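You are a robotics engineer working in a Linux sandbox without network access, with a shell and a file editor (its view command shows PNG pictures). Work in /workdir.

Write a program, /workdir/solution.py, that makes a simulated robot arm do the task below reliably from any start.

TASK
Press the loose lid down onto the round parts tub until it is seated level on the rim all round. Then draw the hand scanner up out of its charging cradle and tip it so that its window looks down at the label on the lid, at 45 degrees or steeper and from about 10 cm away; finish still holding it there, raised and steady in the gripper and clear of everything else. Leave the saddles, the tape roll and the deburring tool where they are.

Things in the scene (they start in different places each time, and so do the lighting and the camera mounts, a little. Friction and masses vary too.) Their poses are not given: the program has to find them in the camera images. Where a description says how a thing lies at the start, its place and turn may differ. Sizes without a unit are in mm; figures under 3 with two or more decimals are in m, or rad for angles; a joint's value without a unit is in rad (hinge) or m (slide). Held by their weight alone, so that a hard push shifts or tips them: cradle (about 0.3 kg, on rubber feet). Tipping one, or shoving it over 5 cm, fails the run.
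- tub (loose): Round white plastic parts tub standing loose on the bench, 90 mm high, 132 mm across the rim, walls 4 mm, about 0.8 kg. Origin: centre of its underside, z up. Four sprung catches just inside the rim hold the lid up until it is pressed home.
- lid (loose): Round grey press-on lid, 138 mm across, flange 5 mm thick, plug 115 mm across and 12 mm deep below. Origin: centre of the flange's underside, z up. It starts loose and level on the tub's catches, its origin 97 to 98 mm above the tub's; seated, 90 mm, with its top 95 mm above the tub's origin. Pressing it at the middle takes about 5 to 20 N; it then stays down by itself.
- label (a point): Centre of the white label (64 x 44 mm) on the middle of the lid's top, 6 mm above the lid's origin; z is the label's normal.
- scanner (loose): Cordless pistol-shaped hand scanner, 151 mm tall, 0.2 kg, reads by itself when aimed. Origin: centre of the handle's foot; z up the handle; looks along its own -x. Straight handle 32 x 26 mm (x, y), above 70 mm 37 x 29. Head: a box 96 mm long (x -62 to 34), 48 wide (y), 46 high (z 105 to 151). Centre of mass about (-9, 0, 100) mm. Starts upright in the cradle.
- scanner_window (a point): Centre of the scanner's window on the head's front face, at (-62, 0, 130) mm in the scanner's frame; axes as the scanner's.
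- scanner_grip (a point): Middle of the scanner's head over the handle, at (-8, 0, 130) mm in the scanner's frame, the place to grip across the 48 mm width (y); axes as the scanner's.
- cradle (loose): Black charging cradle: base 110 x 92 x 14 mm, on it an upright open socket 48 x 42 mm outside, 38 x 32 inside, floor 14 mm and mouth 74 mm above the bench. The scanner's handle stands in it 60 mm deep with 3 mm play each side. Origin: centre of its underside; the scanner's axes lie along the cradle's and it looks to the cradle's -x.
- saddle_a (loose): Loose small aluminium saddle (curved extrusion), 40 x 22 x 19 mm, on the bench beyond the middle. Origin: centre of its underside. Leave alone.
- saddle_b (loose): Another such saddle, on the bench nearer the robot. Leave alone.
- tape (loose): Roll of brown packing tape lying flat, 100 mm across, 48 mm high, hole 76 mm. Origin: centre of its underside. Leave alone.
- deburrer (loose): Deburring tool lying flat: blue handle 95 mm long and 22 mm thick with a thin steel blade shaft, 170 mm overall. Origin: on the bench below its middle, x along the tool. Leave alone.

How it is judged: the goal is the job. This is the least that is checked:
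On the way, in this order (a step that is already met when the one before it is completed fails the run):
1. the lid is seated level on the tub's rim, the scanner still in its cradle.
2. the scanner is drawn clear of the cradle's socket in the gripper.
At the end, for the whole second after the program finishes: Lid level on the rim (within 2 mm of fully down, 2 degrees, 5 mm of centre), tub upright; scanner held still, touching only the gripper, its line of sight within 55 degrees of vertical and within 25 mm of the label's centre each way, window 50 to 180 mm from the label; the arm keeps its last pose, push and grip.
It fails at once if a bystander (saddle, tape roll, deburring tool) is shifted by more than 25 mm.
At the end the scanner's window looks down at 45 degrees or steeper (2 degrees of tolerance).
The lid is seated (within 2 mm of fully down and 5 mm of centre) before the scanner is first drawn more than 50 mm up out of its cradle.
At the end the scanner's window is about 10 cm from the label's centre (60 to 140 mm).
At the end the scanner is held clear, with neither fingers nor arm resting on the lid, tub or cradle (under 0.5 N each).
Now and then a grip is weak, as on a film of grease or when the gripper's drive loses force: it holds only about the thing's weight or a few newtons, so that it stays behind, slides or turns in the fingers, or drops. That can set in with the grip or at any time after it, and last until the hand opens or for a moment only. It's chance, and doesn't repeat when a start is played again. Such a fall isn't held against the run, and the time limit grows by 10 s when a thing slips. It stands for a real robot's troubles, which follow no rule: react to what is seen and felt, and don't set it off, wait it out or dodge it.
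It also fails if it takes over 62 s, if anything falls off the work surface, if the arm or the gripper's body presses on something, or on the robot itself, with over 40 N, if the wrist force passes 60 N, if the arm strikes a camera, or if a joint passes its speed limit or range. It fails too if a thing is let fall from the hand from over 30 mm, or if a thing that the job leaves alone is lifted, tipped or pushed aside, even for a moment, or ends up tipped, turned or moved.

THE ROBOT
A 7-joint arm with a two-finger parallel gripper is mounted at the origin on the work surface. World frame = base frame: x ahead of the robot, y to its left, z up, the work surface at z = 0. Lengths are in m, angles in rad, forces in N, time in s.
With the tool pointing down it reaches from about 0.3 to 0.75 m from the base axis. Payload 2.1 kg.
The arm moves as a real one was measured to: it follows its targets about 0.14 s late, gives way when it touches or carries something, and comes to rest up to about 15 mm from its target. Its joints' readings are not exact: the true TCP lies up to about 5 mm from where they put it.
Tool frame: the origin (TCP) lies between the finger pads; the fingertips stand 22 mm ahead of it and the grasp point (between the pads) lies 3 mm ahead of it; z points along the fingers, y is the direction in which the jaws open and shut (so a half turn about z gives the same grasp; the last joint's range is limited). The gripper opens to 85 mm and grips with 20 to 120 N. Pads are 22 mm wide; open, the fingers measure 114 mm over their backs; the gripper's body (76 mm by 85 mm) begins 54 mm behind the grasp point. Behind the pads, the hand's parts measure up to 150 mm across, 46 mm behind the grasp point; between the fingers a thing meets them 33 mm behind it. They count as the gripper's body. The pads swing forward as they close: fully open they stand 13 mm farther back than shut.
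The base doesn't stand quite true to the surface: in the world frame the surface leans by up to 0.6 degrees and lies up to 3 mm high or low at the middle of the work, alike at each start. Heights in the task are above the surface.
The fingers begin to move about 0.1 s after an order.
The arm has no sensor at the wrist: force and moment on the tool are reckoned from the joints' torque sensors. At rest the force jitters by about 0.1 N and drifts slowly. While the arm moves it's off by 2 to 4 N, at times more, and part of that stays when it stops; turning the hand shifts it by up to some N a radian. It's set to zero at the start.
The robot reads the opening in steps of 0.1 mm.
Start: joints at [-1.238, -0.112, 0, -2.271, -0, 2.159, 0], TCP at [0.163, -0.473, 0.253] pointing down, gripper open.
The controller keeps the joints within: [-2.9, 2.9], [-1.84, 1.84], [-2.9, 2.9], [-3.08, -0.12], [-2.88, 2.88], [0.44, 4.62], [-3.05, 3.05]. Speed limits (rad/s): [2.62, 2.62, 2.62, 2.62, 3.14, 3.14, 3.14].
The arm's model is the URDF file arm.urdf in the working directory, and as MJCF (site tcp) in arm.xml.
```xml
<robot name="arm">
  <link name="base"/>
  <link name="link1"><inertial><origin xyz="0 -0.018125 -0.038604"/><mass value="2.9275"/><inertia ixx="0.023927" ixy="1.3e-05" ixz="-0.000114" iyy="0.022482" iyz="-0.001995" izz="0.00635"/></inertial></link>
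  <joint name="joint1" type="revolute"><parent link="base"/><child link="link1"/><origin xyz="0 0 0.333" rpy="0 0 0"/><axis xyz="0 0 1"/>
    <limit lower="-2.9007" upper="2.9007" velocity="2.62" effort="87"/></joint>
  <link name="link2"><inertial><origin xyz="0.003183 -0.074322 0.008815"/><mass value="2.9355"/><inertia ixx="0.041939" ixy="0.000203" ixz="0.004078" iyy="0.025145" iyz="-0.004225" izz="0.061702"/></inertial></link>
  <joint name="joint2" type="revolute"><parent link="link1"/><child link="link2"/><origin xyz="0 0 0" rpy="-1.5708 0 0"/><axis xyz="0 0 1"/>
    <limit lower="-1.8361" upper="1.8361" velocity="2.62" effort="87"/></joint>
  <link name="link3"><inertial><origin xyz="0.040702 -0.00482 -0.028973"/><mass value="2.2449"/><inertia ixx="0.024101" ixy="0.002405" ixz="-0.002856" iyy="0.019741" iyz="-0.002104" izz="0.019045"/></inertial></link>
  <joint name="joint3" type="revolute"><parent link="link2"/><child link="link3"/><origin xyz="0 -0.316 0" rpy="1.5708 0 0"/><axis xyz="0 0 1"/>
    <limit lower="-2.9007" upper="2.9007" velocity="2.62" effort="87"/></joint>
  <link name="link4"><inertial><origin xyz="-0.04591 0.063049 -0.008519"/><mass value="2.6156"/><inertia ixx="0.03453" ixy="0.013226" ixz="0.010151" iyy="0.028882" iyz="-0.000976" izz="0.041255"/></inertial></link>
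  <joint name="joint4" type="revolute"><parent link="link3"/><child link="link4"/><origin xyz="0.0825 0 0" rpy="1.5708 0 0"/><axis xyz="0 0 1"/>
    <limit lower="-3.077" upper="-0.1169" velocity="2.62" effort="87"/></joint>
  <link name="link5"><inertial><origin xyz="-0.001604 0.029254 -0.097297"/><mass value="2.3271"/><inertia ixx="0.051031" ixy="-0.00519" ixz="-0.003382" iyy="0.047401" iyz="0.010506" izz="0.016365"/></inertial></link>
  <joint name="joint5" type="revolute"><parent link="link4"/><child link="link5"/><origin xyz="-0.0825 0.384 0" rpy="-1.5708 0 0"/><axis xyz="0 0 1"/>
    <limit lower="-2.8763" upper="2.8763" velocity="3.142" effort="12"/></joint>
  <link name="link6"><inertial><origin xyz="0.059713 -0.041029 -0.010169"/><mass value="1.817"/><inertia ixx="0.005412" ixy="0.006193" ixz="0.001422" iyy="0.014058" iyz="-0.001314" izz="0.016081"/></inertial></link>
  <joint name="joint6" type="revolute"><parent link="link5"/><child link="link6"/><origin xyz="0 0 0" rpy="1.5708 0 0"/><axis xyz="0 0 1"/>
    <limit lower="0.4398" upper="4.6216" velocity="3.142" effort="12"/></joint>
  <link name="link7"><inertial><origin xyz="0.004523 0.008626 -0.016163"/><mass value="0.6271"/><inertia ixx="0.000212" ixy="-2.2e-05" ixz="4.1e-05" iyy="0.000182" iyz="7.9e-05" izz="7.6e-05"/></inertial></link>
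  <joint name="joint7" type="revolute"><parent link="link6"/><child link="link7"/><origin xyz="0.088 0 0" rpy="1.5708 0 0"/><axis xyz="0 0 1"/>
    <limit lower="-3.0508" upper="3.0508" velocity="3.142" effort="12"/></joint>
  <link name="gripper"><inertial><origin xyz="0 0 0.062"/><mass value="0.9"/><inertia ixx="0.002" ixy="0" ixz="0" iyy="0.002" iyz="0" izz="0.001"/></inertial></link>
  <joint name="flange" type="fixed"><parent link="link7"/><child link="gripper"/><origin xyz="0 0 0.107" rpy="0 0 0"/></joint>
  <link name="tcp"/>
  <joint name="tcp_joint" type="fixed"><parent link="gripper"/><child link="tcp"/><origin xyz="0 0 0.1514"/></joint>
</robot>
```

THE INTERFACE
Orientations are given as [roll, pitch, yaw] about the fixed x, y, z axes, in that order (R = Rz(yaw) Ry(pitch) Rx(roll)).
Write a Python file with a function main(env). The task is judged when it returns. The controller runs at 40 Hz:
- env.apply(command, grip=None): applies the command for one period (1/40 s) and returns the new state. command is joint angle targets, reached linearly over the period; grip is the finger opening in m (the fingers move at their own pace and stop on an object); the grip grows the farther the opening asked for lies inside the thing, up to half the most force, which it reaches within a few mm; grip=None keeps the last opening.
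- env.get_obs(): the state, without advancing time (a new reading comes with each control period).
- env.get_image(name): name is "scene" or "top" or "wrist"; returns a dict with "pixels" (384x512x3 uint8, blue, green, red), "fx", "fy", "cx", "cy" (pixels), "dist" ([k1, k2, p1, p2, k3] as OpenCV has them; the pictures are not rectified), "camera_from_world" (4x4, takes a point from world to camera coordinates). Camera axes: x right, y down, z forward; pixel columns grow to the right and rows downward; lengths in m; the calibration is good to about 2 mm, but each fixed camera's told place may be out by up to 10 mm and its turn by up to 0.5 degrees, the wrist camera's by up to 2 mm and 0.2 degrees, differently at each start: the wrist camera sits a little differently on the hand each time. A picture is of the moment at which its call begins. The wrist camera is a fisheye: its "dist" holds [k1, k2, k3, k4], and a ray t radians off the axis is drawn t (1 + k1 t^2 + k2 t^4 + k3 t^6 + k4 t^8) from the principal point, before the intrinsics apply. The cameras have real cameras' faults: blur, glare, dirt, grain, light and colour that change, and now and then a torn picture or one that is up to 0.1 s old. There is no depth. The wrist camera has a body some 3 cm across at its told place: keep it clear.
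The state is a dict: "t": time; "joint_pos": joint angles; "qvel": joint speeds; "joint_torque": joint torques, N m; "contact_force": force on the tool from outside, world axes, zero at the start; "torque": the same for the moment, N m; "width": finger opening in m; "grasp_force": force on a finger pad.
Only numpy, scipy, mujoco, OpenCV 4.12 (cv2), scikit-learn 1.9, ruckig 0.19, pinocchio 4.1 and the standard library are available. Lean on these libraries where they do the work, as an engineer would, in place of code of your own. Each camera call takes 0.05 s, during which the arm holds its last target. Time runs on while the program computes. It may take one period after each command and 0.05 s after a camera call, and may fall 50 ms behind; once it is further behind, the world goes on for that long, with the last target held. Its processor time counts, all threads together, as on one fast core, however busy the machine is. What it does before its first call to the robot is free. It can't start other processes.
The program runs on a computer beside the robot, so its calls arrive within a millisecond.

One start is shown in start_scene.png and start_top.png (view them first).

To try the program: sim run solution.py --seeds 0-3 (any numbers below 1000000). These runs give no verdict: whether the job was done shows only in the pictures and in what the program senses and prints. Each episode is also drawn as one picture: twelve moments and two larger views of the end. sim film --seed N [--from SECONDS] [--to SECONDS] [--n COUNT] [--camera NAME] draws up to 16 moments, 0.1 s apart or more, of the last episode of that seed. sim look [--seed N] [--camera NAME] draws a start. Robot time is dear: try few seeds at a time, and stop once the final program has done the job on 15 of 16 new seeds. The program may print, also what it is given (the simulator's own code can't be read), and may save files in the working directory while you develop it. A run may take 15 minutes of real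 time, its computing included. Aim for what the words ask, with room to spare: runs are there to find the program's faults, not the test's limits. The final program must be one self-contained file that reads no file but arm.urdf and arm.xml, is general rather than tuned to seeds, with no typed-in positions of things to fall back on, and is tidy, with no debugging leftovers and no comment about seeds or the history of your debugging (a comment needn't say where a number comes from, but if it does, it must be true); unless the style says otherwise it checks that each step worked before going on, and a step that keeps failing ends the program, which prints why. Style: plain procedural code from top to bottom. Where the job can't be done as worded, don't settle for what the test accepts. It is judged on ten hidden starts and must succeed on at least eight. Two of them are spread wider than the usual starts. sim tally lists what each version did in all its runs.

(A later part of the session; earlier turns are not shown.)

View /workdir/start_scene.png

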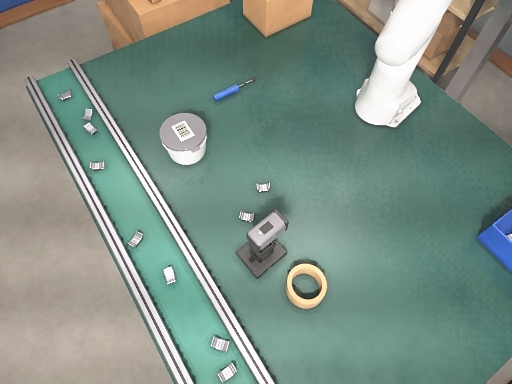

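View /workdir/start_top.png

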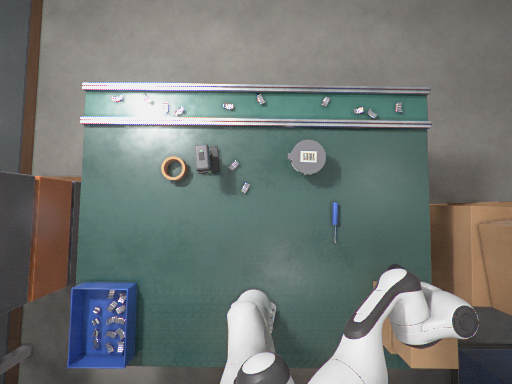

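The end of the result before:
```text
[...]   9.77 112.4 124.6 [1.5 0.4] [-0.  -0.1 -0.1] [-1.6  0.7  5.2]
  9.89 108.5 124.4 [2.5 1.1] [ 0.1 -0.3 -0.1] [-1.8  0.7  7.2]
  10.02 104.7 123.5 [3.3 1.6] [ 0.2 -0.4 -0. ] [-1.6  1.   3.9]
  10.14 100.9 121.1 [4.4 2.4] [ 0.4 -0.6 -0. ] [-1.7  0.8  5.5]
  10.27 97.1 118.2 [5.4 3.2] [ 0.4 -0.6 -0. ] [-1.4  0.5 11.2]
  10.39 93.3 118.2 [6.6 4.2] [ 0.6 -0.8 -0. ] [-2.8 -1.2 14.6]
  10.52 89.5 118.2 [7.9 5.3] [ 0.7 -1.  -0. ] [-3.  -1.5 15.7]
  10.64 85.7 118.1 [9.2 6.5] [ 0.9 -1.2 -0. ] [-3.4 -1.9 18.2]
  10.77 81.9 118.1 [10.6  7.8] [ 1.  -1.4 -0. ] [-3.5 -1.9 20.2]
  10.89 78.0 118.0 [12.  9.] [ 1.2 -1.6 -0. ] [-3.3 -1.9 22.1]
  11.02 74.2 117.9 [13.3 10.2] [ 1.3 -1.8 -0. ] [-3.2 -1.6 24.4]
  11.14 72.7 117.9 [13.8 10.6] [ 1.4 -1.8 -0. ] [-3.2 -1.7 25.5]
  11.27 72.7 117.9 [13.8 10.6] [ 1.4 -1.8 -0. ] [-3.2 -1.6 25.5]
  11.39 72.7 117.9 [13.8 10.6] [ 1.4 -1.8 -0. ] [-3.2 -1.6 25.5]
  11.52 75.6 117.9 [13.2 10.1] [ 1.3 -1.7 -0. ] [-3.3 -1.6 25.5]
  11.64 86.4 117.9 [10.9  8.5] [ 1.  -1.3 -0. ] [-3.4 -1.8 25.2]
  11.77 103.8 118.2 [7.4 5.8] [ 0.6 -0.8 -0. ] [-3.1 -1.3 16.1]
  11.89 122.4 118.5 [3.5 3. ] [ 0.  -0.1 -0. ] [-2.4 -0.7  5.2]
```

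```bash
cd /workdir; mkdir -p data/drop; for k in 976356 49436a a319b9; do cp data/run_$k.pkl data/drop/; done; python - <<'E'
import pickle,cv2,numpy as np
rows=[]
for k in ['976356','49436a','a319b9']:
    st,g,v=pickle.load(open(f'data/drop/run_{k}.pkl','rb'))
    rows.append(np.hstack([v[i][1]['pixels'] for i in (-6,-3,-5,-4)]))
cv2.imwrite('m.png',np.vstack(rows))
E
```

View /workdir/m.png

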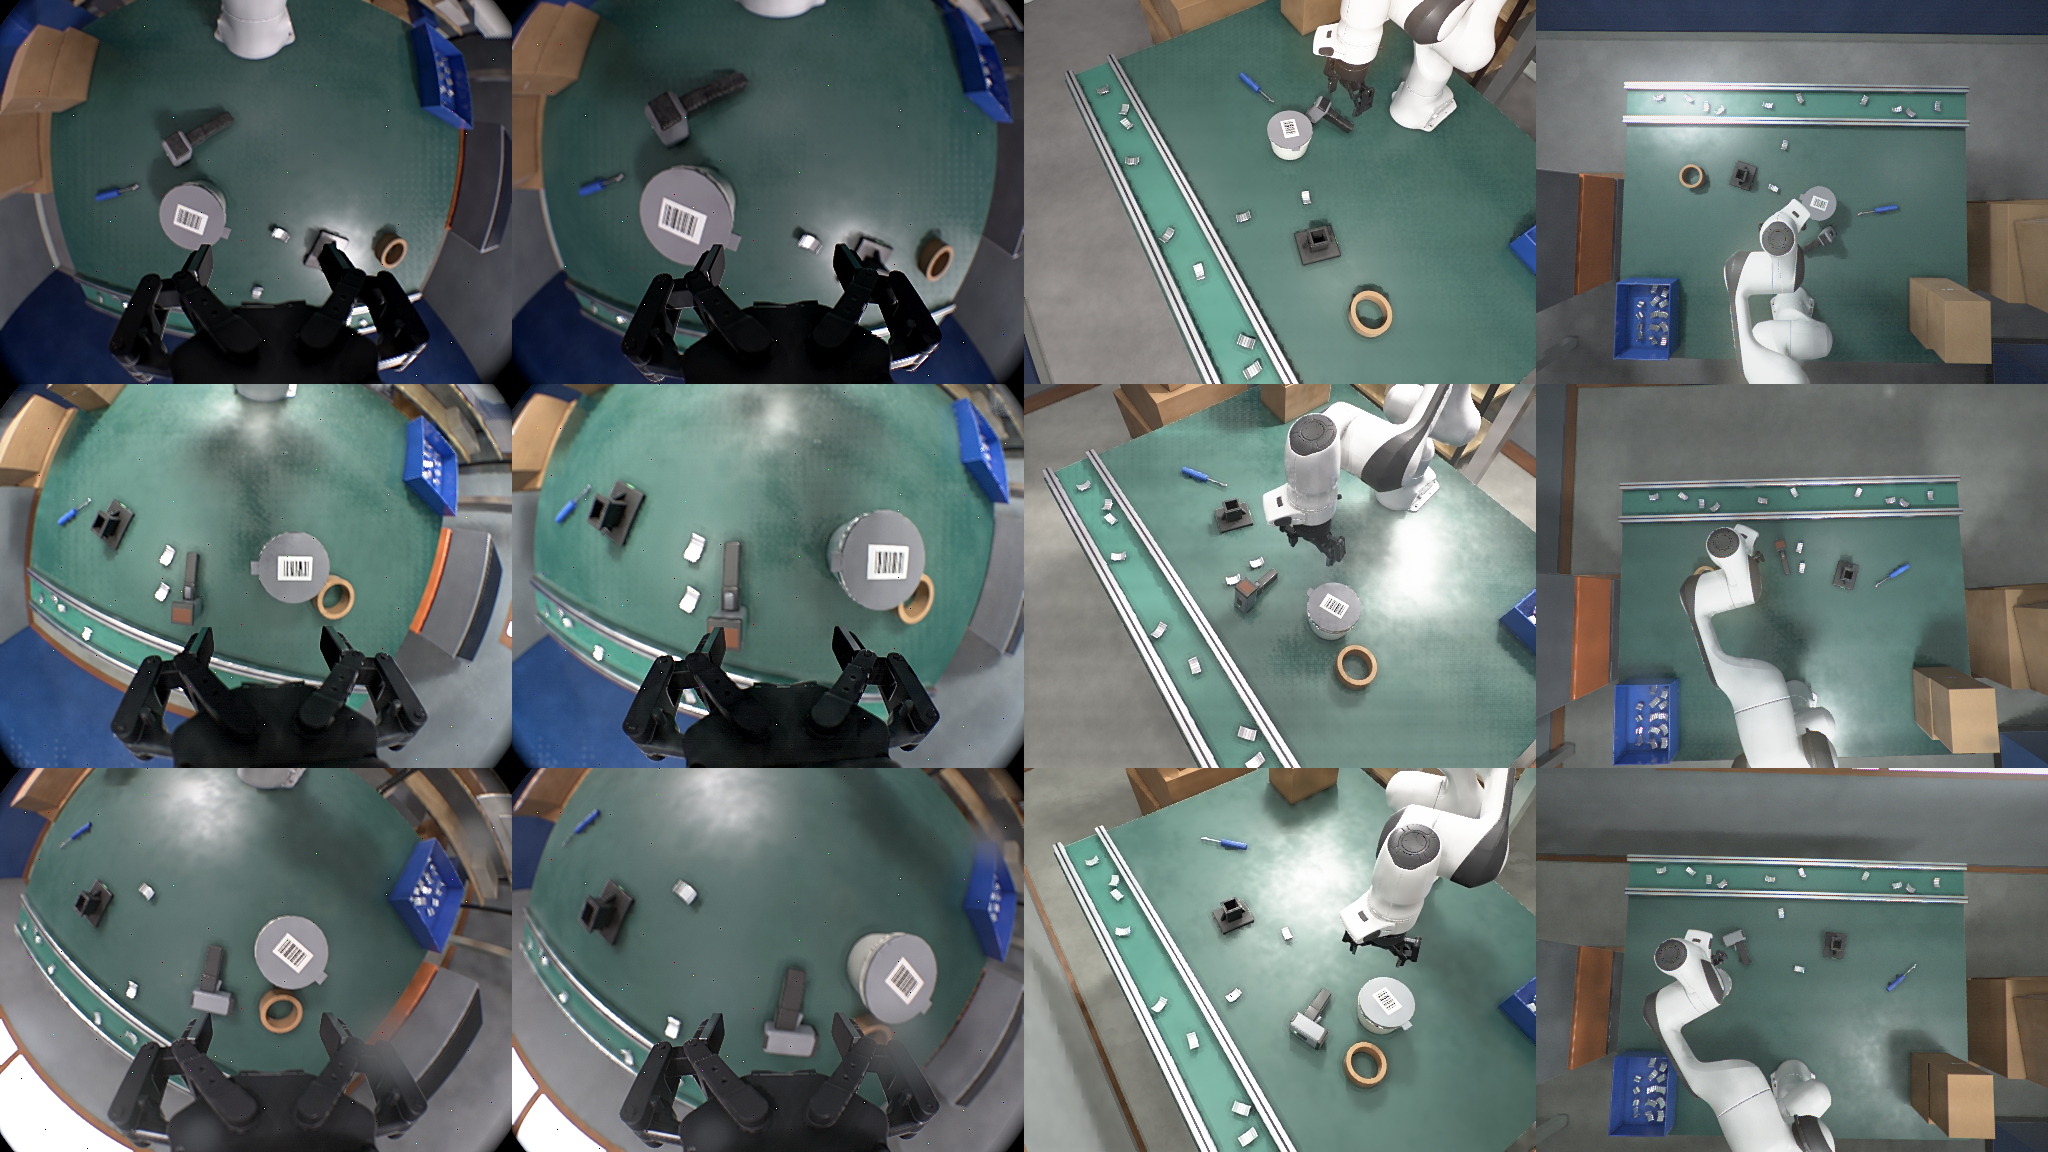

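```bash
cd /workdir; cp solution.py dev/v1.py; cat > dev/vis.py <<'E'
import cv2, numpy as np, itertools
from scipy.optimize import differential_evolution
from v1 import pose, project, forward, inv, tool_down
cv2.setNumThreads(1)
#--VIS
# Scanner as boxes (low corner, high corner): head, neck, handle.
BOXES = np.array([[(-62, -24, 105), (34, 24, 151)], [(-18.5, -14.5, 70), (18.5, 14.5, 105)],
                  [(-16, -13, 0), (16, 13, 70)]]) / 1000
BRIGHTER, GREYER, GREENER, PLAIN = (1, 0, 0), (0, 0.5, 0.5), (0, -1, 0), (0, 0, 1)


def edge(a, b, face, look, spacing, other_face=(0, 0, 0)):
    """Samples of the edge a-b (mm): point, point a little further on, normals of the faces on its left and right,
    and how its left side looks compared with its right."""
    a, b = np.array(a, float), np.array(b, float)
    length = np.linalg.norm(b - a)
    count = max(1, round(length / spacing))
    points = a + np.outer(0.05 + 0.9 * (np.arange(count) + 0.5) / count, b - a)
    rest = np.tile(np.r_[face, other_face, look], (count, 1))
    return np.c_[points / 1000, (points + (b - a) / length) / 1000, rest].astype(np.float32)


def outline(corners, face, look, spacing):
    return np.vstack([edge(a, b, face, look, spacing) for a, b in zip(corners, np.roll(corners, -1, 0))])


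def rectangle(x0, x1, y, z):
    return [(x0, -y, z), (x1, -y, z), (x1, y, z), (x0, y, z)]


def circle(x, z, radius, count):
    return [(x + radius * np.cos(a), radius * np.sin(a), z) for a in np.arange(count) * 2 * np.pi / count]


def box_edges(box, inset, spacing):
    low, high = 1000 * box
    faces, rows = np.vstack([np.eye(3), -np.eye(3)]), []
    for n, m in itertools.combinations(faces, 2):
        along = np.cross(n, m)
        if along.any():
            middle = (low + high) / 2 + (n + m) * ((high - low) / 2 - inset)
            half = along * ((high - low) / 2 - 2 * inset)
            rows.append(edge(middle - half, middle + half, n, GREYER, spacing, m))
    return np.vstack(rows)


UP, FRONT = (0, 0, 1), (-1, 0, 0)
RIM = outline(circle(0, 0, 69, 48), UP, GREYER, 10)
LID = np.vstack([RIM, outline(rectangle(-32, 32, 22, 1), UP, BRIGHTER, 6)])
SCANNER = np.vstack([
    box_edges(BOXES[0], 1.5, 9), box_edges(BOXES[1], 1, 12), box_edges(BOXES[2], 1, 9),
    outline(rectangle(-25, 5, 10, 151)[::-1], UP, BRIGHTER, 4),
    outline(circle(10, 152, 3, 8), UP, GREENER, 4),
    edge((-53.5, 19, 151), (-53.5, -19, 151), UP, BRIGHTER, 4),
    edge((-53.5, -23, 146), (-53.5, -23, 110), (0, -1, 0), BRIGHTER, 6),
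    edge((-53.5, 23, 110), (-53.5, 23, 146), (0, 1, 0), BRIGHTER, 6),
    outline([(-62, 18, 116), (-62, -18, 116), (-62, -18, 144), (-62, 18, 144)], FRONT, GREYER, 6)])


def gradients(view, blur):
    """Per pixel: direction of rising brightness, direction of fading green, and doubled direction of any edge."""
    if blur not in view:
        image = cv2.GaussianBlur(np.sqrt(cv2.medianBlur(view["pixels"], 3).astype(np.float32)), (0, 0), blur)
        gx, gy = [cv2.split(cv2.Sobel(image, -1, *d, scale=blur / 8)) for d in ((1, 0), (0, 1))]
        xx, yy, xy = [sum(p * q for p, q in zip(a, b)) / 3 for a, b in ((gx, gx), (gy, gy), (gx, gy))]
        size = np.sqrt(xx + yy) + 1e-6
        rx, ry = gx[2] - gx[1], gy[2] - gy[1]
        bright, grey, plain = 3 * (size + 0.15), np.hypot(rx, ry) + 0.1, size * (size + 0.15)
        view[blur] = cv2.merge([sum(gx) / bright, sum(gy) / bright, rx / grey, ry / grey, (xx - yy) / plain, 2 * xy / plain])
        if len(view["dist"]) == 4:
            view[blur][298:] = 0
    return view[blur]


def edge_score(view, blur, model, poses):
    """How well the model's visible edges lie on the picture's, for each pose (0 for chance, 1 at best)."""
    eye = (inv(np.asarray(view["camera_from_world"]) @ poses)[:, :3, 3]).astype(np.float32)
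    left, right = [eye @ n.T > (model[:, :3] * n).sum(1) for n in (model[:, 6:9], model[:, 9:12])]
    which, row = np.nonzero(left != right)
    if model is SCANNER:
        point = model[row, :3].T
        ray = 1 / (eye[which].T - point + 1e-9)
        seen = np.ones(len(row), bool)
        for low, high in BOXES[..., None].astype(np.float32):
            a, b = (low + 0.002 - point) * ray, (high - 0.002 - point) * ray
            seen &= np.minimum(a, b).max(0).clip(0) > np.maximum(a, b).min(0)
        which, row = which[seen], row[seen]
    rows, T = model[row], poses.astype(np.float32)[which]
    a, b = [project(view, np.einsum("nij,nj->ni", T[:, :3, :3], p) + T[:, :3, 3]) for p in (rows[:, :3], rows[:, 3:6])]
    tx, ty = (b - a).T
    side = np.where(left[which, row], 1, -1) / (np.hypot(tx, ty) + 1e-6)
    nx, ny = ty * side, -tx * side
    grid = np.resize(a, (len(a) // 1000 + 1, 1000, 2))
    g = cv2.remap(gradients(view, blur), grid, None, cv2.INTER_LINEAR).reshape(-1, 6)[:len(a)].T
    match = (rows[:, 12] * (g[0] * nx + g[1] * ny) + rows[:, 13] * (g[2] * nx + g[3] * ny)
             + rows[:, 14] * (g[4] * (nx * nx - ny * ny) + g[5] * 2 * nx * ny))
    return np.bincount(which, match, len(poses)) / (np.bincount(which, minlength=len(poses)) + 10)


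def fit(views, model, guess, reach, pivot=(0, 0, 0), axes=None):
    """Best pose near guess, and its score. reach bounds x, y, z, roll, pitch, yaw about the model's pivot point."""
    frame = np.eye(4) if axes is None else axes.copy()
    frame[:3, 3] = (guess @ np.r_[pivot, 1])[:3]
    reach, local = np.array(reach, float), inv(frame) @ guess
    population = reach * np.random.default_rng(0).uniform(-1, 1, (70, 6))
    population[:20] *= 0.3
    for blur in (2.5, 1.0):
        result = differential_evolution(
            lambda x: -np.mean([edge_score(v, blur, model, frame @ pose(*x) @ local) for v in views], 0),
            np.c_[-reach, reach], init=population, maxiter=22, tol=0.002, mutation=(0.4, 0.9), recombination=0.9,
            polish=False, vectorized=True, updating="deferred", seed=0)
        population = 0.8 * result.population + 0.2 * population
        population[0] = result.x
    return frame @ pose(*result.x) @ local, -result.fun
#--END
from scipy.spatial.transform import Rotation
def six(T): return np.r_[T[:3,3]*1e3,Rotation.from_matrix(T[:3,:3]).as_euler('xyz',True)].round(1)
def draw(view,model,T,half=80,scale=3,at=(0,0,.11)):
    im=np.clip(np.sqrt(view['pixels']/255.)*270,0,255).astype(np.uint8); c=project(view,(T@np.r_[at,1])[:3]).round().astype(int)
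    im=cv2.copyMakeBorder(im,*[200]*4,0)[c[1]+200-half:c[1]+200+half,c[0]+200-half:c[0]+200+half]
    im=cv2.resize(im,None,fx=scale,fy=scale,interpolation=cv2.INTER_CUBIC)
    eye=inv(np.asarray(view['camera_from_world'])@T)[:3,3]
    l,r=[((eye-model[:,:3])*n).sum(1)>0 for n in (model[:,6:9],model[:,9:12])]
    for p in project(view,model[l!=r,:3]@T[:3,:3].T+T[:3,3]):
        cv2.circle(im,tuple(((p-c+half+.5)*scale-.5).round().astype(int).tolist()),1,(0,0,255),-1)
    return im
E
cat > dev/t1.py <<'E'
import pickle,time,glob
from vis import *
np.set_printoptions(precision=2,suppress=True,linewidth=160)
G=np.array([-.008,0,.13]); ims=[]
for f in sorted(glob.glob('data/old/*')):
    st,g,v=pickle.load(open(f,'rb')); print(f)
    T=forward(v[6][2]['joint_pos']); H0=pose(z=.003,roll=np.pi)@pose(*-G); S=T@H0; S=pose(*S[:2,3],.014,yaw=np.arctan2(S[1,0],S[0,0]))
    for vs in ([4],[5],[4,5],[6]):
        t=time.time(); P,s=fit([v[i][1] for i in vs],SCANNER,S,[.02,.02,.012,0,0,.3],G); print('  ',vs,six(P),round(s,2),round(time.time()-t,2))
    for i in (7,8,9,12,13,16):
        T=forward(v[i][2]['joint_pos']); t=time.time(); P,s=fit([v[i][1]],SCANNER,T@H0,[.02,.004,.02,0,.7,0],G,T)
        print('    hand',i,six(inv(T)@P@inv(H0)),round(s,2),round(time.time()-t,2))
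        if i==13: ims.append(draw(v[i][1],SCANNER,P,at=(-.03,0,.15)))
        if i==9: ims.append(draw(v[i][1],SCANNER,P,at=(-.03,0,.15)))
cv2.imwrite('m.png',np.vstack([np.hstack(ims[i:i+4]) for i in (0,4,8,12)]))
E
python dev/t1.py
```

View /workdir/m.png

```text
data/old/run_49436a.pkl
   [4] [ 511.9 -233.1    9.1    0.     0.   -17.4] 0.65 0.11
   [5] [ 510.6 -233.    12.5    0.     0.   -16.4] 0.64 0.14
   [4, 5] [ 511.2 -233.1   11.6    0.     0.   -16.7] 0.64 0.2
   [6] [ 511.6 -233.6   11.7    0.     0.   -16.4] 0.54 0.16
    hand 7 [-3.3  1.5 -4.4 -0.  -1.7 -0. ] 0.55 0.17
    hand 8 [-3.2  1.3 -4.2 -0.  -2.1  0. ] 0.56 0.16
    hand 9 [-3.4  1.4 -4.3 -0.  -2.   0. ] 0.57 0.16
    hand 12 [-3.1  1.5 -4.2  0.  -1.6 -0. ] 0.54 0.17
    hand 13 [-4.5  1.1 -2.7 -0.  -7.  -0. ] 0.56 0.18
    hand 16 [-4.2  1.3 -2.5 -0.  -6.9  0. ] 0.56 0.18
data/old/run_54634e.pkl
   [4] [ 617.1 -184.2   15.2    0.     0.   -22.4] 0.65 0.1
   [5] [ 617.2 -184.4   15.1    0.     0.   -23.2] 0.6 0.13
   [4, 5] [ 617.1 -184.4   15.3    0.     0.   -23. ] 0.62 0.2
   [6] [ 617.2 -185.    14.     0.     0.   -23.2] 0.51 0.16
    hand 7 [12.4  0.3  9.4 -0.  15.6  0. ] 0.39 0.18
    hand 8 [10.1  0.3  7.5  0.  11.8  0. ] 0.38 0.18
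    hand 9 [ 0.1  1.   0.8  0.  -2.3 -0. ] 0.5 0.16
    hand 12 [-0.5  0.9  0.6 -0.  -1.6  0. ] 0.54 0.15
    hand 13 [-0.3  1.1  0.3 -0.  -3.   0. ] 0.5 0.18
    hand 16 [-0.3  1.2  0.4 -0.  -2.9  0. ] 0.5 0.17
data/old/run_6b7b82.pkl
   [4] [450.6 250.4  14.    0.    0.   15.9] 0.62 0.1
   [5] [449.5 249.7  16.8   0.    0.   16.9] 0.54 0.15
   [4, 5] [449.9 249.9  15.8   0.    0.   16.4] 0.57 0.23
   [6] [449.8 249.3  16.    0.    0.   16.8] 0.57 0.16
    hand 7 [-2.5  2.   0.1  0.  -1.3 -0. ] 0.56 0.16
    hand 8 [-2.5  1.9  0.2 -0.  -1.1  0. ] 0.57 0.17
    hand 9 [-2.4  1.9  0.3 -0.  -1.1 -0. ] 0.58 0.16
    hand 12 [-2.6  1.4  0.5 -0.  -2.3 -0. ] 0.56 0.15
    hand 13 [-2.4  1.9  0.6  0.  -1.9 -0. ] 0.53 0.16
    hand 16 [-2.4  1.9  0.4  0.  -1.8  0. ] 0.53 0.15
data/old/run_8aeb47.pkl
   [4] [608.4 166.7  11.5   0.    0.   20.8] 0.66 0.09
   [5] [607.9 165.7  15.2   0.    0.   21.3] 0.57 0.14
   [4, 5] [607.9 165.9  14.8   0.    0.   21.5] 0.61 0.19
   [6] [608.3 165.6  14.5   0.    0.   22.1] 0.51 0.18
    hand 7 [11.5 -0.4  9.1  0.  15.3 -0. ] 0.4 0.17
    hand 8 [ 8.4  0.4 20.6 -0.  38.3 -0. ] 0.34 0.17
    hand 9 [-12.1  -2.4  12.9   0.   40.1   0. ] 0.13 0.21
    hand 12 [11.   4.   6.   0.  20.4  0. ] 0.16 0.17
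    hand 13 [ 4.8  3.9 13.  -0.  12.8 -0. ] 0.12 0.19
    hand 16 [-15.7  -0.9 -17.3  -0.   35.4   0. ] 0.1 0.2
data/old/run_8bbf95.pkl
   [4] [ 636.1 -155.7   15.2    0.     0.    -8.6] 0.58 0.1
   [5] [ 635.1 -156.1   18.4    0.     0.    -8.7] 0.55 0.14
   [4, 5] [ 635.5 -156.1   17.6    0.     0.    -9. ] 0.56 0.21
   [6] [ 635.6 -156.1   14.8    0.     0.    -8.1] 0.5 0.16
    hand 7 [-0.8  0.7 -2.1  0.  -1.4 -0. ] 0.48 0.16
    hand 8 [-0.5  0.7 -2.   0.  -1.3  0. ] 0.51 0.16
    hand 9 [-0.8  0.7 -2.3  0.  -1.4 -0. ] 0.53 0.16
    hand 12 [-1.1  0.6 -2.1  0.  -2.3 -0. ] 0.52 0.16
    hand 13 [-0.7  0.8 -2.  -0.  -1.4 -0. ] 0.48 0.17
    hand 16 [-0.9  0.7 -2.2 -0.  -1.6  0. ] 0.48 0.16
data/old/run_8f6c02.pkl
   [4] [457.  143.5  12.3   0.    0.   -4.2] 0.63 0.1
   [5] [456.3 143.7  15.5   0.    0.   -4.2] 0.6 0.14
   [4, 5] [456.5 143.6  14.7   0.    0.   -4.9] 0.61 0.18
   [6] [456.3 143.2  15.4   0.    0.   -5. ] 0.53 0.16
    hand 7 [-1.8  2.7 -3.3  0.  -1.8  0. ] 0.55 0.16
    hand 8 [-1.6  2.6 -3.2  0.  -1.7 -0. ] 0.55 0.17
    hand 9 [-1.8  2.6 -3.2 -0.  -1.9 -0. ] 0.56 0.17
    hand 12 [-1.8  2.6 -3.  -0.  -1.9  0. ] 0.52 0.17
    hand 13 [-2.   2.7 -3.3 -0.  -1.8 -0. ] 0.48 0.19
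    hand 16 [-2.   2.7 -3.3 -0.  -1.9  0. ] 0.48 0.18
data/old/run_976356.pkl
   [4] [538.2 219.8  17.2   0.    0.  -17.5] 0.67 0.09
   [5] [537.9 219.5  16.2   0.    0.  -18.1] 0.61 0.14
   [4, 5] [537.9 219.5  16.2   0.    0.  -17.9] 0.64 0.19
   [6] [538.3 219.6  15.7   0.    0.  -17.3] 0.55 0.17
    hand 7 [-1.8  1.4 -1.2  0.  -1.7 -0. ] 0.52 0.16
    hand 8 [-1.7  1.3 -1.   0.  -1.4 -0. ] 0.53 0.17
    hand 9 [-2.3  1.4  2.1 -0.  -0.4  0. ] 0.6 0.16
    hand 12 [-2.3  1.4  2.5 -0.  -1.2 -0. ] 0.6 0.15
    hand 13 [-2.7  1.4  2.9 -0.  -1.4 -0. ] 0.55 0.16
    hand 16 [-2.7  1.3  2.8 -0.  -1.4 -0. ] 0.55 0.15
data/old/run_a319b9.pkl
   [4] [ 561.8 -170.8   14.     0.     0.    -8. ] 0.64 0.11
   [5] [ 561.4 -171.2   15.6    0.     0.    -6.8] 0.62 0.14
   [4, 5] [ 561.7 -171.1   15.     0.     0.    -7.1] 0.63 0.19
   [6] [ 561.7 -171.4   14.8    0.     0.    -6.3] 0.56 0.17
    hand 7 [-0.9  2.  -0.4  0.  -2.3 -0. ] 0.55 0.15
    hand 8 [-1.2  2.  -1.  -0.  -1.8  0. ] 0.55 0.15
    hand 9 [-1.2  1.9 -1.   0.  -1.8 -0. ] 0.57 0.15
    hand 12 [-1.1  2.2 -0.7  0.  -2.8 -0. ] 0.57 0.16
    hand 13 [-1.3  1.8 -0.7 -0.  -2.2  0. ] 0.53 0.16
    hand 16 [-1.3  1.8 -0.8  0.  -2.1 -0. ] 0.53 0.16
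data/old/run_b31f42.pkl
   [4] [439.8 290.   12.7   0.    0.  -23.8] 0.67 0.1
   [5] [439.1 289.9  14.9   0.    0.  -23.5] 0.59 0.14
   [4, 5] [439.5 290.   14.1   0.    0.  -23.4] 0.63 0.18
   [6] [439.3 289.8  14.9   0.    0.  -23.1] 0.54 0.16
    hand 7 [-0.9  0.9 -0.2 -0.  -1.6 -0. ] 0.52 0.17
    hand 8 [-0.8  0.9 -0.4 -0.  -1.3  0. ] 0.53 0.16
    hand 9 [-1.3  1.1 -0.7 -0.  -2.   0. ] 0.57 0.17
    hand 12 [-1.6  1.3 -0.4  0.  -1.4 -0. ] 0.55 0.18
    hand 13 [-0.9  0.8 -0.2  0.  -1.3  0. ] 0.48 0.19
    hand 16 [-0.8  0.8 -0.   0.  -1.3 -0. ] 0.48 0.19
```

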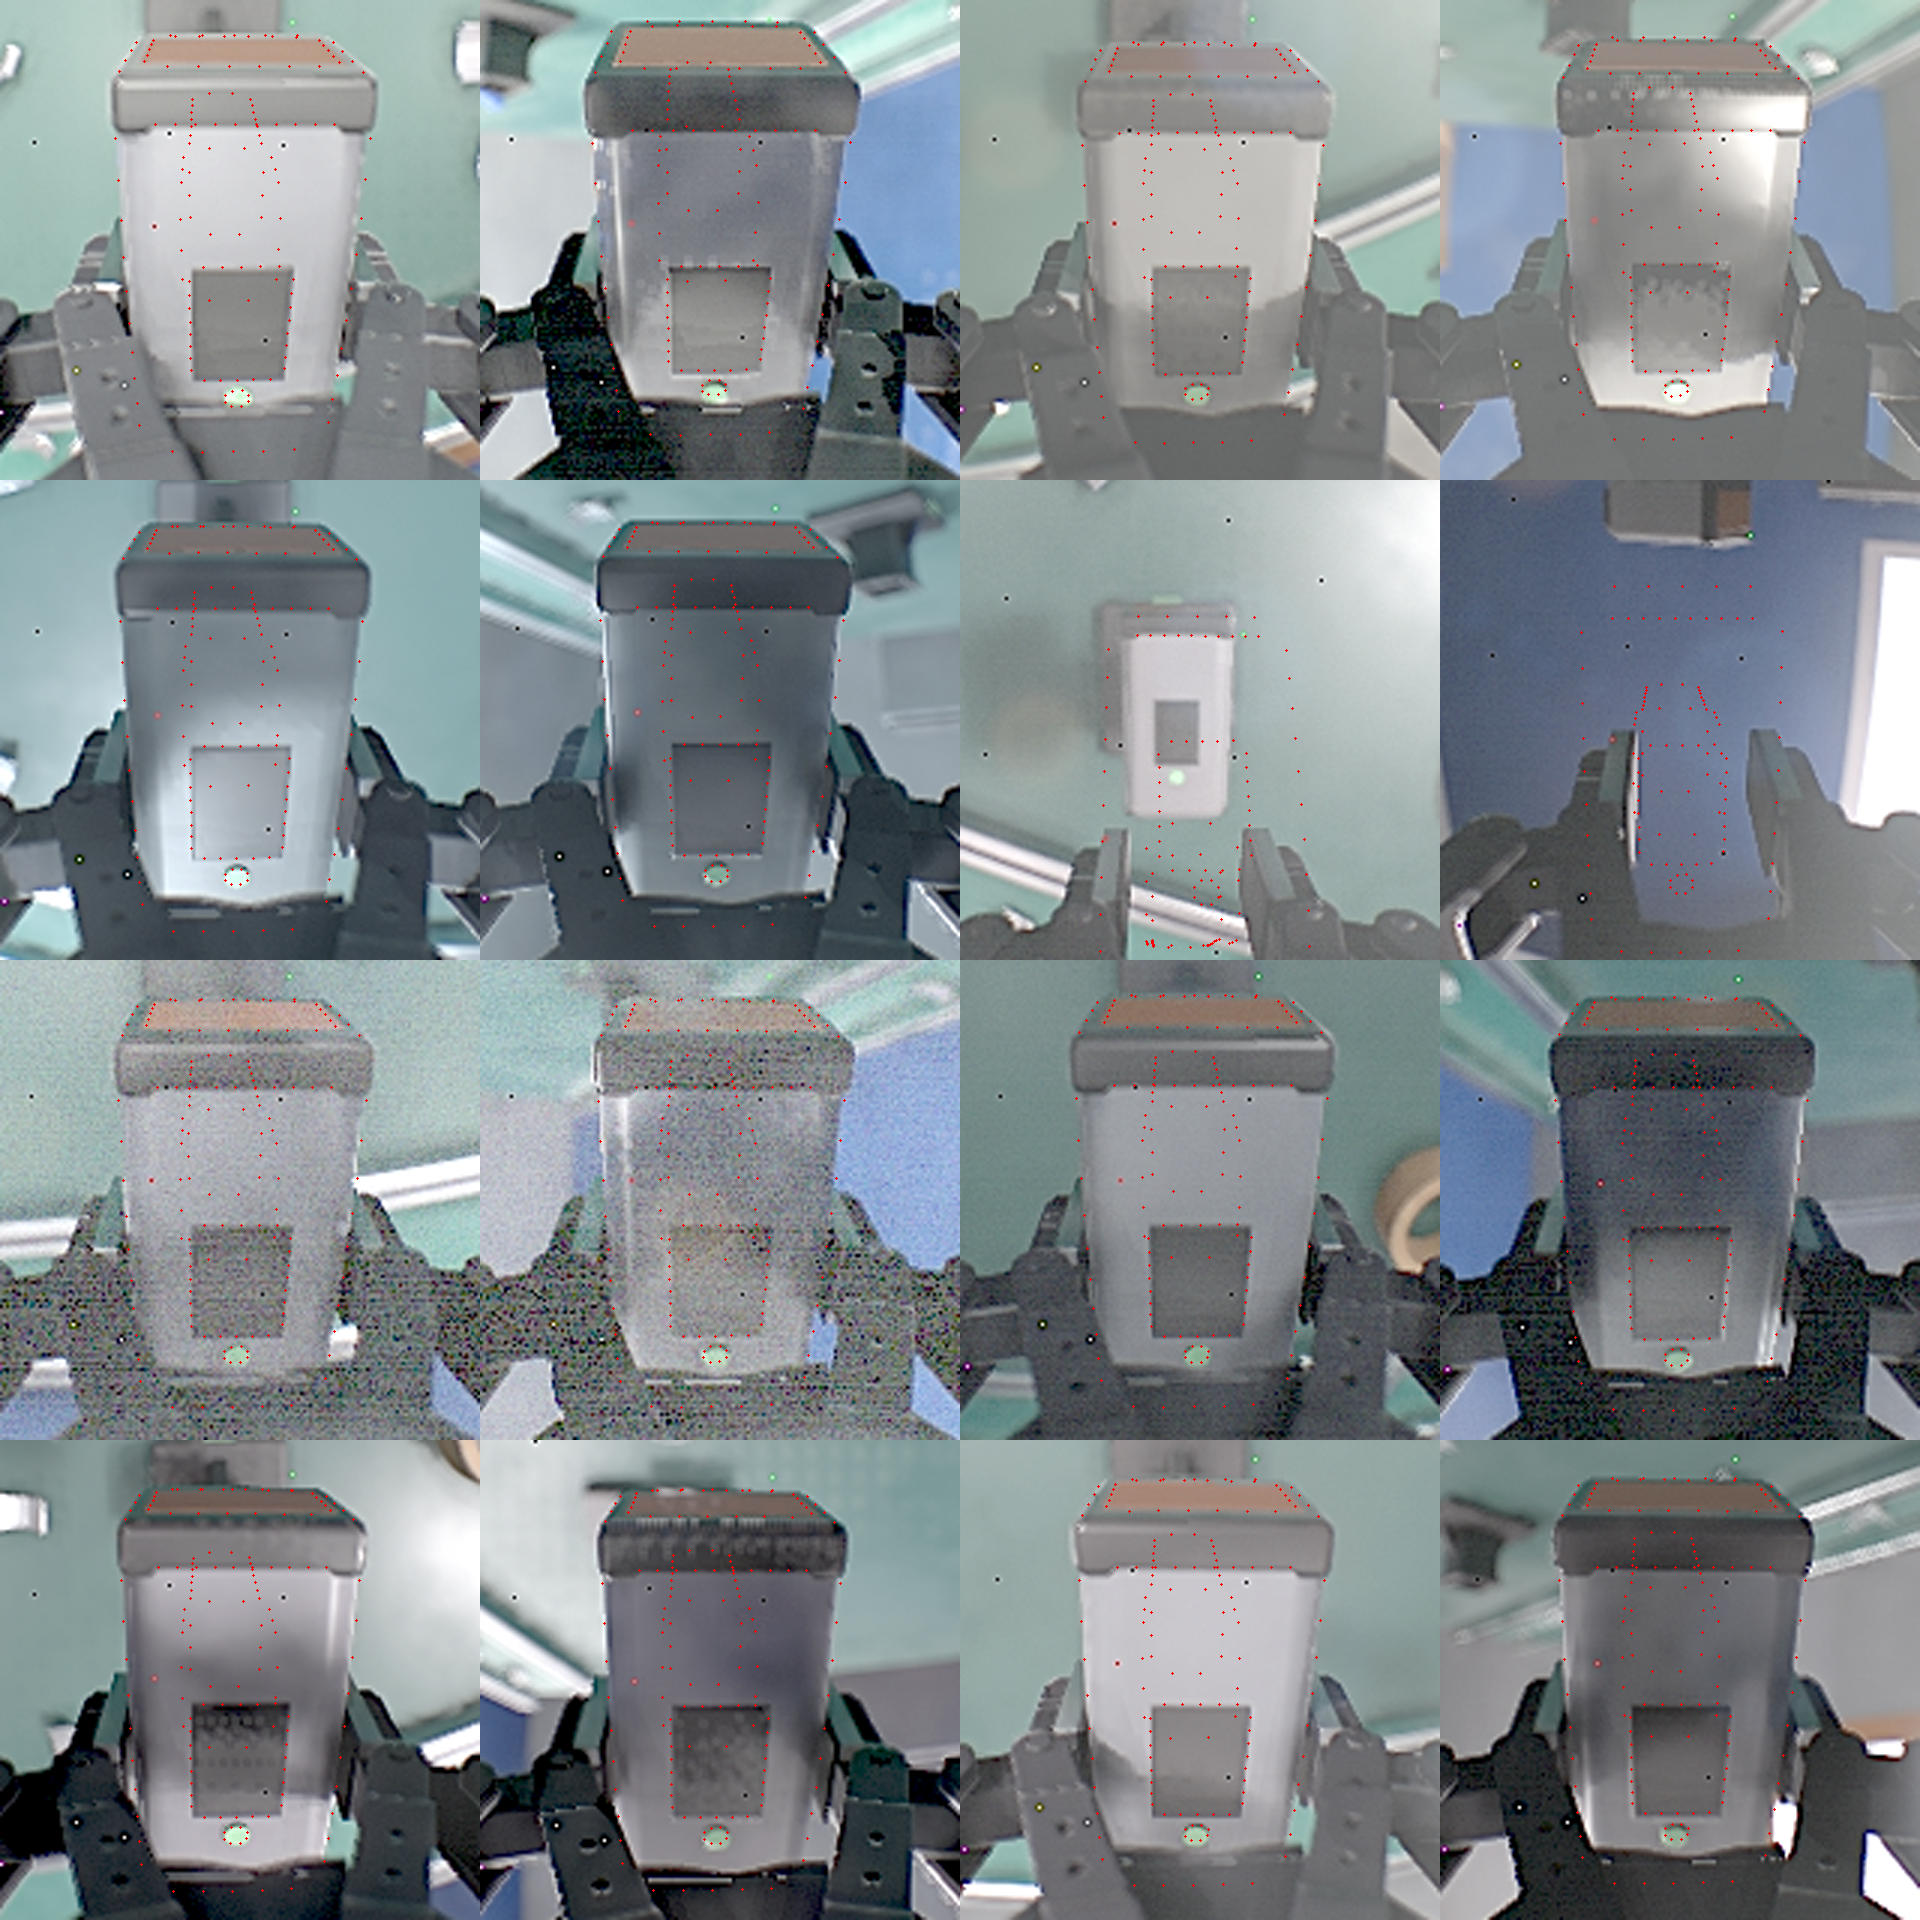

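```bash
cd /workdir; cat > dev/t2.py <<'E'
import pickle,time,glob
import vis
from vis import *
np.set_printoptions(precision=2,suppress=True,linewidth=160)
G=np.array([-.008,0,.13])
def build(p):
    return np.vstack([box_edges(BOXES[0], p['inset'], 9), box_edges(BOXES[1], 1, 12), box_edges(BOXES[2], 1, 9),
    outline(rectangle(p['px0'], p['px1'], p['py'], p['pz'])[::-1], UP, BRIGHTER, 4),
    outline(circle(p['lx'], 152, p['lr'], 8), UP, GREENER, 4),
    edge((p['bx'], 19, p['bz']), (p['bx'], -19, p['bz']), UP, BRIGHTER, 4),
    outline([(p['wx'], p['wy'], p['w0']), (p['wx'], -p['wy'], p['w0']), (p['wx'], -p['wy'], p['w1']), (p['wx'], p['wy'], p['w1'])], FRONT, GREYER, 6)])
p=dict(inset=1.5,px0=-25,px1=5,py=10,pz=151,lx=10,lr=3,bx=-53.5,bz=151,wx=-62,wy=18,w0=116,w1=144)
sets=[]
for f in sorted(glob.glob('data/old/*')):
    st,g,v=pickle.load(open(f,'rb'))
    T=forward(v[6][2]['joint_pos']); H0=pose(z=.003,roll=np.pi)@pose(*-G); S=T@H0; S=pose(*S[:2,3],.014,yaw=np.arctan2(S[1,0],S[0,0]))
    sets.append([[v[i][1] for i in (4,5,6)],S])
for it in range(3):
    vis.SCANNER=build(p)
    for s in sets: s[1]=fit(s[0],vis.SCANNER,s[1],[.006,.006,.006,0,0,.05],G)[0]
    def sc(p):
        vis.SCANNER=build(p); return np.mean([edge_score(v,1.0,vis.SCANNER,s[1][None]) for s in sets for v in s[0]])
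    for k in p:
        c=p[k]+np.array([-2,-1,-.5,0,.5,1,2]); p[k]=float(c[np.argmax([sc({**p,k:x}) for x in c])])
    print(p,sc(p),[round(s[1][2,3]*1e3) for s in sets])
    print([six(inv(s[1])@fit(s[0][2:],vis.SCANNER,s[1],[.006,.004,.006,0,.1,0],G,s[1])[0])[4] for s in sets])
E
python dev/t2.py
```

```text
{'inset': 2.5, 'px0': -25.0, 'px1': 5.0, 'py': 10.0, 'pz': 151.0, 'lx': 10.0, 'lr': 3.5, 'bx': -52.5, 'bz': 150.0, 'wx': -60.0, 'wy': 16.0, 'w0': 114.0, 'w1': 142.0} 0.6664562132040618 [12, 14, 16, 15, 15, 15, 16, 15, 15]
[np.float64(0.5), np.float64(2.0), np.float64(0.0), np.float64(0.5), np.float64(1.7), np.float64(1.2), np.float64(2.8), np.float64(-0.1), np.float64(2.5)]
{'inset': 2.5, 'px0': -25.0, 'px1': 5.0, 'py': 10.0, 'pz': 151.0, 'lx': 10.0, 'lr': 3.0, 'bx': -52.5, 'bz': 150.0, 'wx': -60.0, 'wy': 14.0, 'w0': 112.0, 'w1': 140.0} 0.6689069822537428 [12, 12, 15, 14, 15, 13, 15, 14, 13]
[np.float64(0.3), np.float64(2.0), np.float64(-0.1), np.float64(2.8), np.float64(1.7), np.float64(1.6), np.float64(2.3), np.float64(2.4), np.float64(1.9)]
{'inset': 2.5, 'px0': -25.0, 'px1': 5.0, 'py': 10.0, 'pz': 151.5, 'lx': 10.0, 'lr': 3.0, 'bx': -52.5, 'bz': 150.0, 'wx': -60.0, 'wy': 12.0, 'w0': 110.0, 'w1': 138.0} 0.6694066565978547 [12, 12, 15, 14, 14, 13, 15, 14, 13]
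[np.float64(3.6), np.float64(1.0), np.float64(-0.9), np.float64(2.1), np.float64(0.8), np.float64(1.6), np.float64(1.2), np.float64(2.6), np.float64(1.3)]
```

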